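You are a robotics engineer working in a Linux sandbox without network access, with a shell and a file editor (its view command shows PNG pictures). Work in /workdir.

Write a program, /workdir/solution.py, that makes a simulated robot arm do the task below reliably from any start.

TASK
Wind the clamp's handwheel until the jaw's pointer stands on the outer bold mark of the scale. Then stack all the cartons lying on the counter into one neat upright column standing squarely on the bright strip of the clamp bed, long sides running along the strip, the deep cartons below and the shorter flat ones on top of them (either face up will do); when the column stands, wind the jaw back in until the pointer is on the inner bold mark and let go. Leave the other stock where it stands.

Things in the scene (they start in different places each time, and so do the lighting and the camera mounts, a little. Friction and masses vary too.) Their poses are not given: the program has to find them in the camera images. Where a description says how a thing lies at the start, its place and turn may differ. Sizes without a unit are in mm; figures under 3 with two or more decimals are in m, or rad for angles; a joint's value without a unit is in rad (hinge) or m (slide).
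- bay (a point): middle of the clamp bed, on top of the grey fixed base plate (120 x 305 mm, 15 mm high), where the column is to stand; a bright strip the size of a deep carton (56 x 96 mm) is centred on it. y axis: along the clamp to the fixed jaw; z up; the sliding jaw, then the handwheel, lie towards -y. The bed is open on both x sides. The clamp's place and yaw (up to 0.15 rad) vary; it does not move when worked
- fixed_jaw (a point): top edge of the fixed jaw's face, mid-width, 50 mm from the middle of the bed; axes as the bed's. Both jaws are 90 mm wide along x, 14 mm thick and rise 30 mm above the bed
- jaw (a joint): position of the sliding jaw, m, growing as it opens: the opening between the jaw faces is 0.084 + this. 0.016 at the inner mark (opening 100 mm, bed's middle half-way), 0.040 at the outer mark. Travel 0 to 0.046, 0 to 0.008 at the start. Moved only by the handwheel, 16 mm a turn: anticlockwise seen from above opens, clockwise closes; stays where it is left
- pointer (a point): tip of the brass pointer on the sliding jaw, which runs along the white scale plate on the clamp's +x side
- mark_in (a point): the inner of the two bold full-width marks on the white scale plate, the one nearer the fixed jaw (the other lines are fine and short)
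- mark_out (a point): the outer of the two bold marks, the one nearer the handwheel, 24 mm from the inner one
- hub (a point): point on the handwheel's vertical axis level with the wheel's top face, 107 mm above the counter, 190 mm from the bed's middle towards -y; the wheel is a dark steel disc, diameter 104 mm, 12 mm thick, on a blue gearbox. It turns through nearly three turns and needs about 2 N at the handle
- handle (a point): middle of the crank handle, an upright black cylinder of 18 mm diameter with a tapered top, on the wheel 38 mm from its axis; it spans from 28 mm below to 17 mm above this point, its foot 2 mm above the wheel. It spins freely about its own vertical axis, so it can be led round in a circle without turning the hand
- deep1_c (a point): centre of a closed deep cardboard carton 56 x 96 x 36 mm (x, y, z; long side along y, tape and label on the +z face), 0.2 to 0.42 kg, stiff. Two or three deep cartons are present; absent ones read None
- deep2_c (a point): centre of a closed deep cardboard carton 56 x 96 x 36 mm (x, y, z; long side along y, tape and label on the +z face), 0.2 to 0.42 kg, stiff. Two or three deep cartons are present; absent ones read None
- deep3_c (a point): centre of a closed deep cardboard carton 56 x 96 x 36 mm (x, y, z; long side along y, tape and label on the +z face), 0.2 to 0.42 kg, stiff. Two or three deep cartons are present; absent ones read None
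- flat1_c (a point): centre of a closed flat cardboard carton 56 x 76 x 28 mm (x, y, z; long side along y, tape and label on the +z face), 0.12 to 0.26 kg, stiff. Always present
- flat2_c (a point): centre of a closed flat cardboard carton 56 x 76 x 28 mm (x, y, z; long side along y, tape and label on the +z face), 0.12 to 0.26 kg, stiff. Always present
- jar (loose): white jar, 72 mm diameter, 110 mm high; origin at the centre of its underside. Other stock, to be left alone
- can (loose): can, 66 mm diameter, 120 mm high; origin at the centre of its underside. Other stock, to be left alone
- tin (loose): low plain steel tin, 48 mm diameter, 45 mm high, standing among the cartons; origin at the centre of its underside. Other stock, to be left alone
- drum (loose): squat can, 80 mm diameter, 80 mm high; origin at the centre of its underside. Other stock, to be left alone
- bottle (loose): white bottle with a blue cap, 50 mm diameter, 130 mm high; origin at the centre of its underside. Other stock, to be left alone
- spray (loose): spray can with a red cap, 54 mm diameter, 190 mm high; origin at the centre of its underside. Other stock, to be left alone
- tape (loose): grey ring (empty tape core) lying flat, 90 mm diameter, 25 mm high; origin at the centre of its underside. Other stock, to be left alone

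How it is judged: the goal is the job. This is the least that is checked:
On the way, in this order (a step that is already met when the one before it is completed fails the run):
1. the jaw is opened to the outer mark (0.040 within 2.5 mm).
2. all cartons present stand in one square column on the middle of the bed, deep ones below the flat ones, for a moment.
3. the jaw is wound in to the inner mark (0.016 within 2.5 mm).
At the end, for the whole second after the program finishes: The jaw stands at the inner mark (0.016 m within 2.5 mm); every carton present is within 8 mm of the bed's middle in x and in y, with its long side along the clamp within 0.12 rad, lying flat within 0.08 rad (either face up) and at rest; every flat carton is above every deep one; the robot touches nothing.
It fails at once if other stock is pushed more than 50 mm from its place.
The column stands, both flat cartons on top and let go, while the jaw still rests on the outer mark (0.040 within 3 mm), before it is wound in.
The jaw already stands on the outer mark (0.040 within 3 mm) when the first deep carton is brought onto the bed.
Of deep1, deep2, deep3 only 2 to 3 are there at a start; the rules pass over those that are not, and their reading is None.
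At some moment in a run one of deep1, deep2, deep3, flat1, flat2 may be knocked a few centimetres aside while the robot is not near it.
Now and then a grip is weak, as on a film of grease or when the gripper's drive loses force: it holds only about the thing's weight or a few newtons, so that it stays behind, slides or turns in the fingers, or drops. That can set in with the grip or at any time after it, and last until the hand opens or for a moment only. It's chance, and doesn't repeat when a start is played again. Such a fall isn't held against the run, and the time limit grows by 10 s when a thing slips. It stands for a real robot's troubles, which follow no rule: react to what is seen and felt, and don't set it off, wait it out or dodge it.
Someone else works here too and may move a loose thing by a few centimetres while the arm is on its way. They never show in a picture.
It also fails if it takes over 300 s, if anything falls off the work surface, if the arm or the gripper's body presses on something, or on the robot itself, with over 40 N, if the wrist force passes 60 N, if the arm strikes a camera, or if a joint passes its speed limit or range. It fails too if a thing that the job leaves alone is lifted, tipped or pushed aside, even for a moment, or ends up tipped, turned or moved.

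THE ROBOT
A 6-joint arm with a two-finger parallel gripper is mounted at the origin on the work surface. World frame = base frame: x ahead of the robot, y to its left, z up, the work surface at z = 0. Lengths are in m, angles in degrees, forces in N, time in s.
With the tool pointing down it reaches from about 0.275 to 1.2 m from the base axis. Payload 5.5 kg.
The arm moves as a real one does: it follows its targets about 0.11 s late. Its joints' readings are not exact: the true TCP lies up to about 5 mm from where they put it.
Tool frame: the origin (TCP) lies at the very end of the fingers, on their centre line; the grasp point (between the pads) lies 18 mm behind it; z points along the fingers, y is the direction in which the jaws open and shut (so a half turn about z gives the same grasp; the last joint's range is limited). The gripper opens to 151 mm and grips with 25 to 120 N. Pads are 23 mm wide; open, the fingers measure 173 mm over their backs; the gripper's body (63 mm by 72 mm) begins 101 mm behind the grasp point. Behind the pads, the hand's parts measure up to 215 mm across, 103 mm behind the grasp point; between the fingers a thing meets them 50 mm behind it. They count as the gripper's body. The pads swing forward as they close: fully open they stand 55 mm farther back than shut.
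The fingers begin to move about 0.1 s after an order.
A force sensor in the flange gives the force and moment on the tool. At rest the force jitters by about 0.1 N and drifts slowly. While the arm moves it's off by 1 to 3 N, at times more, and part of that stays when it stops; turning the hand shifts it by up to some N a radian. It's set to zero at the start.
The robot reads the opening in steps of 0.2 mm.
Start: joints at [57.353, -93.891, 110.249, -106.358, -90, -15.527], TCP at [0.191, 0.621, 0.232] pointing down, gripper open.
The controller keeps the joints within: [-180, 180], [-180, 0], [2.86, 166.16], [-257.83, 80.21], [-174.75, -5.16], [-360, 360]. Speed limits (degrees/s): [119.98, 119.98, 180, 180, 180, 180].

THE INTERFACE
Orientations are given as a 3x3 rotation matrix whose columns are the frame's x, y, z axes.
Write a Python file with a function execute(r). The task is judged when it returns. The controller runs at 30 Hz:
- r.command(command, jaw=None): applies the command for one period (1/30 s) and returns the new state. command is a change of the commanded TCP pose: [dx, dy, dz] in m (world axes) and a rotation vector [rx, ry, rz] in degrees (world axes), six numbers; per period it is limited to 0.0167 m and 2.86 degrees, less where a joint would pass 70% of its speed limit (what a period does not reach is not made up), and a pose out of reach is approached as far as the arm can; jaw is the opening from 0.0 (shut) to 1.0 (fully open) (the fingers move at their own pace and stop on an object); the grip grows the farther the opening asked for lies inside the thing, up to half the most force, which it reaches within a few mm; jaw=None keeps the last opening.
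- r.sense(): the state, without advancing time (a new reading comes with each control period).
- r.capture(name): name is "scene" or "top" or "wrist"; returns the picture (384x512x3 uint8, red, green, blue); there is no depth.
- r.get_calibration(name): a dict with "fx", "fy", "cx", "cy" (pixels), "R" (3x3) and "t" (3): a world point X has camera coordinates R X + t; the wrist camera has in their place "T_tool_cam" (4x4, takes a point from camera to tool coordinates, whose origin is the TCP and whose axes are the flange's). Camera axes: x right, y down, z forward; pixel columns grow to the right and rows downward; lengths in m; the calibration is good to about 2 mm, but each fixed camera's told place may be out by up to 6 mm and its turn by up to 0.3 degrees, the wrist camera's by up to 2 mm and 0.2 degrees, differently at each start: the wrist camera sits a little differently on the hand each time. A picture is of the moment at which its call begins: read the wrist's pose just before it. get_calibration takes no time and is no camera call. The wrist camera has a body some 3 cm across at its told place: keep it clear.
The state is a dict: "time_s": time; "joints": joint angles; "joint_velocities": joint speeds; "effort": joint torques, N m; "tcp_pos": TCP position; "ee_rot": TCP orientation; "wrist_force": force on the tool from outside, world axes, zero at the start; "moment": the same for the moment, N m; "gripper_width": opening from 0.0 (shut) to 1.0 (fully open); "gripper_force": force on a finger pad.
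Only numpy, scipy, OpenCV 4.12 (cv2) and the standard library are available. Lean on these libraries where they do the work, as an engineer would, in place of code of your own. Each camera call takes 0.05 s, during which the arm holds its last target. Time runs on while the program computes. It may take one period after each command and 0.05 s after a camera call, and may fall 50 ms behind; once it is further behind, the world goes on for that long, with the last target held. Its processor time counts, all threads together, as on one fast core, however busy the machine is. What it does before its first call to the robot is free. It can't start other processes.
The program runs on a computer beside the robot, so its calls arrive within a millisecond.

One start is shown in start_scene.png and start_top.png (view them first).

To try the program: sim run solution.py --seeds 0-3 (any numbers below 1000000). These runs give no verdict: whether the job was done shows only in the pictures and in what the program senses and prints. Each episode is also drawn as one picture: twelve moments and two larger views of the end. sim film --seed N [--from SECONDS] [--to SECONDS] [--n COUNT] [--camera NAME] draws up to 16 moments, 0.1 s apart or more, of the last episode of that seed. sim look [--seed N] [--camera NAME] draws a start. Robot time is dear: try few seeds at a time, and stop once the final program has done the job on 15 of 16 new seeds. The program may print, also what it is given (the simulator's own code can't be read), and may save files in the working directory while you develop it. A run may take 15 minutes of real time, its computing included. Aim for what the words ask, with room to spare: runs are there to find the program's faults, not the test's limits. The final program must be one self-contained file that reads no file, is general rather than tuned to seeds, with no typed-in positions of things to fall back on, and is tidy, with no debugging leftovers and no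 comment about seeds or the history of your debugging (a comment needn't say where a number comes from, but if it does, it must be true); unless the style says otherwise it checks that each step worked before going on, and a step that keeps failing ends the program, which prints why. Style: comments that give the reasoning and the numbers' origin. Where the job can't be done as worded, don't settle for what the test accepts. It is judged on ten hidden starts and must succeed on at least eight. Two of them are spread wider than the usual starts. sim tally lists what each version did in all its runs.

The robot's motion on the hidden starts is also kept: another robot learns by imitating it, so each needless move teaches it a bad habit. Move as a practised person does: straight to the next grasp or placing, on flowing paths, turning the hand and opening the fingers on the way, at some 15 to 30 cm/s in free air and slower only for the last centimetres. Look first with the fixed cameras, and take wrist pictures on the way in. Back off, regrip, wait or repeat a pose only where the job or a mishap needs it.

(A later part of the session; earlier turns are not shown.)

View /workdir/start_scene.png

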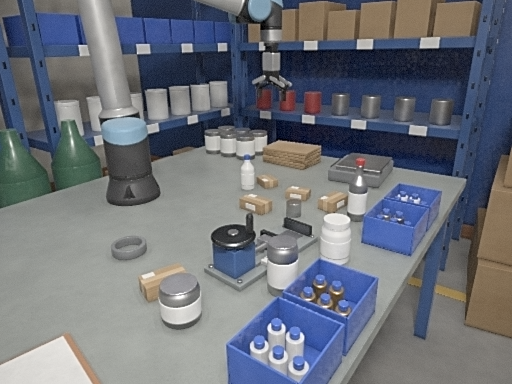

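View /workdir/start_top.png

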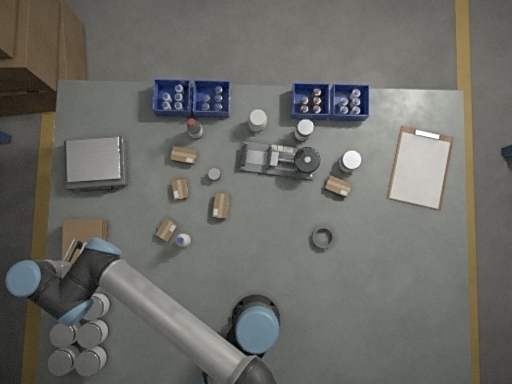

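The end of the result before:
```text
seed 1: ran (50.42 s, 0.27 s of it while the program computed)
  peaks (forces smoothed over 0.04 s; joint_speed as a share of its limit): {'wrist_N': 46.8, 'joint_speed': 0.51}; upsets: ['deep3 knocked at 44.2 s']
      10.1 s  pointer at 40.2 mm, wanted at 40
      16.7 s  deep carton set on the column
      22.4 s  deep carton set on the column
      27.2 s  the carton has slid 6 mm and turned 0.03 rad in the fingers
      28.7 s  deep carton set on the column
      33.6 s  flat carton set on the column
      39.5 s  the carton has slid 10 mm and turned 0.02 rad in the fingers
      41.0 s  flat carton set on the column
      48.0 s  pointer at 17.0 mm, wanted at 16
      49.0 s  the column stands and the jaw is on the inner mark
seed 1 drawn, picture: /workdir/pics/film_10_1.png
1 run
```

View /workdir/pics/film_10_1.png

```bash
cd /workdir; python3 -c "import matplotlib" ; cat > dev/show.py <<'E'
import sys,pickle,cv2,numpy as np
cal,ev=pickle.load(open(f'dev/logs/s{sys.argv[1]}.pkl','rb'))
t0,t1=(float(sys.argv[2]),float(sys.argv[3])) if len(sys.argv)>2 else (0,1e3)
M=[e[1] for e in ev if e[0]=='m' and t0<=e[1]['time_s']<=t1];t=np.array([m['time_s'] for m in M]);g=lambda k:np.array([m[k] for m in M]).reshape(len(M),-1)
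P=g('tcp_pos');v=np.linalg.norm(np.gradient(P,t,axis=0),axis=1)[:,None]
o=[]
for n,Y in (('F',g('wrist_force')),('z,speed',np.c_[P[:,2],v]),('width,grip',np.c_[g('gripper_width')*151,g('gripper_force')])):
    a=np.full((300,1800,3),255,'u1');lo,hi=Y.min(),Y.max();X=(t-t[0])/(t[-1]-t[0])*1790
    for s in range(int(t[0])+1,int(t[-1])+1,1+int((t[-1]-t[0])/40)):
        x=int(np.interp(s,t,X));a[:,x]=220;cv2.putText(a,str(s),(x,295),0,.4,0)
    for y,c in zip(Y.T,[(0,0,255),(0,160,0),(255,0,0)]):cv2.polylines(a,[np.c_[X,280-(y-lo)/(hi-lo+1e-9)*265].astype('i4')],False,c,1,16)
    cv2.putText(a,f'{n} {lo:.3f}..{hi:.3f}',(5,14),0,.5,0);o.append(a)
cv2.imwrite('dev/m.png',np.vstack(o))
I=[]
for e in ev:
    if e[0]=='c' and t0<=e[3]['time_s']<=t1:
        a=e[1][...,::-1].copy()
        if e[2]!='wrist':a=cv2.resize(a[(70 if e[2]=='top' else 100):,110:][:216,:288],(512,384),interpolation=2)
        cv2.putText(a,'%.1f'%e[3]['time_s'],(5,20),0,.7,(0,255,255),2);I.append(a)
I=I[-12:];I+=[I[0]*0]*(-len(I)%4)
cv2.imwrite('dev/m2.png',np.vstack([np.hstack(I[i:i+4]) for i in range(0,len(I),4)]))
E
python3 dev/show.py 1
```

View /workdir/dev/m.png

View /workdir/dev/m2.png

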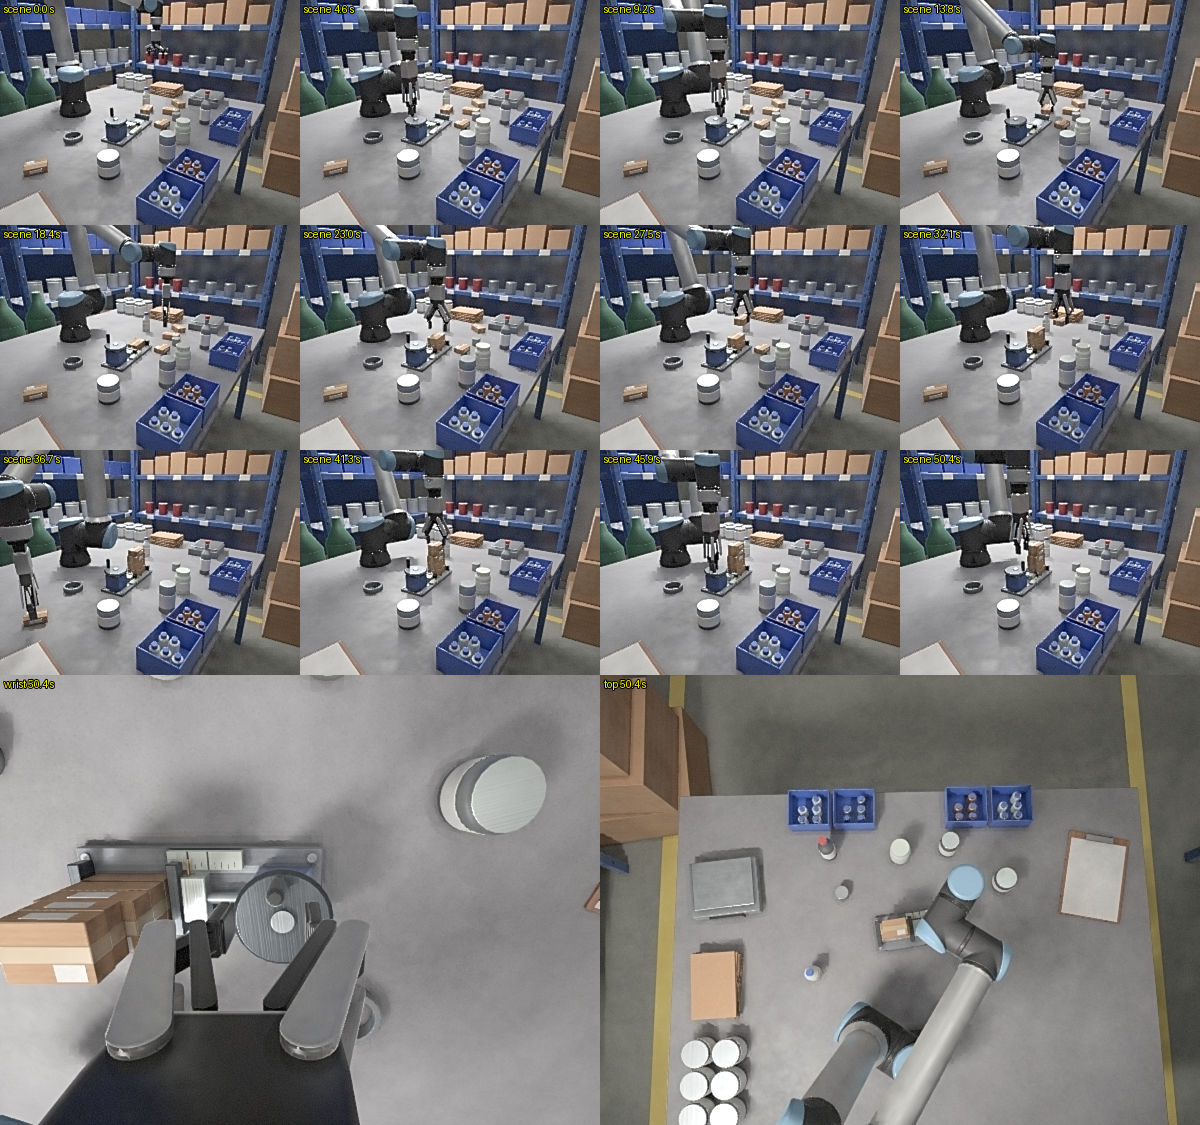

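```text
Traceback (most recent call last):
  File "<string>", line 1, in <module>
    import matplotlib
ModuleNotFoundError: No module named 'matplotlib'
```

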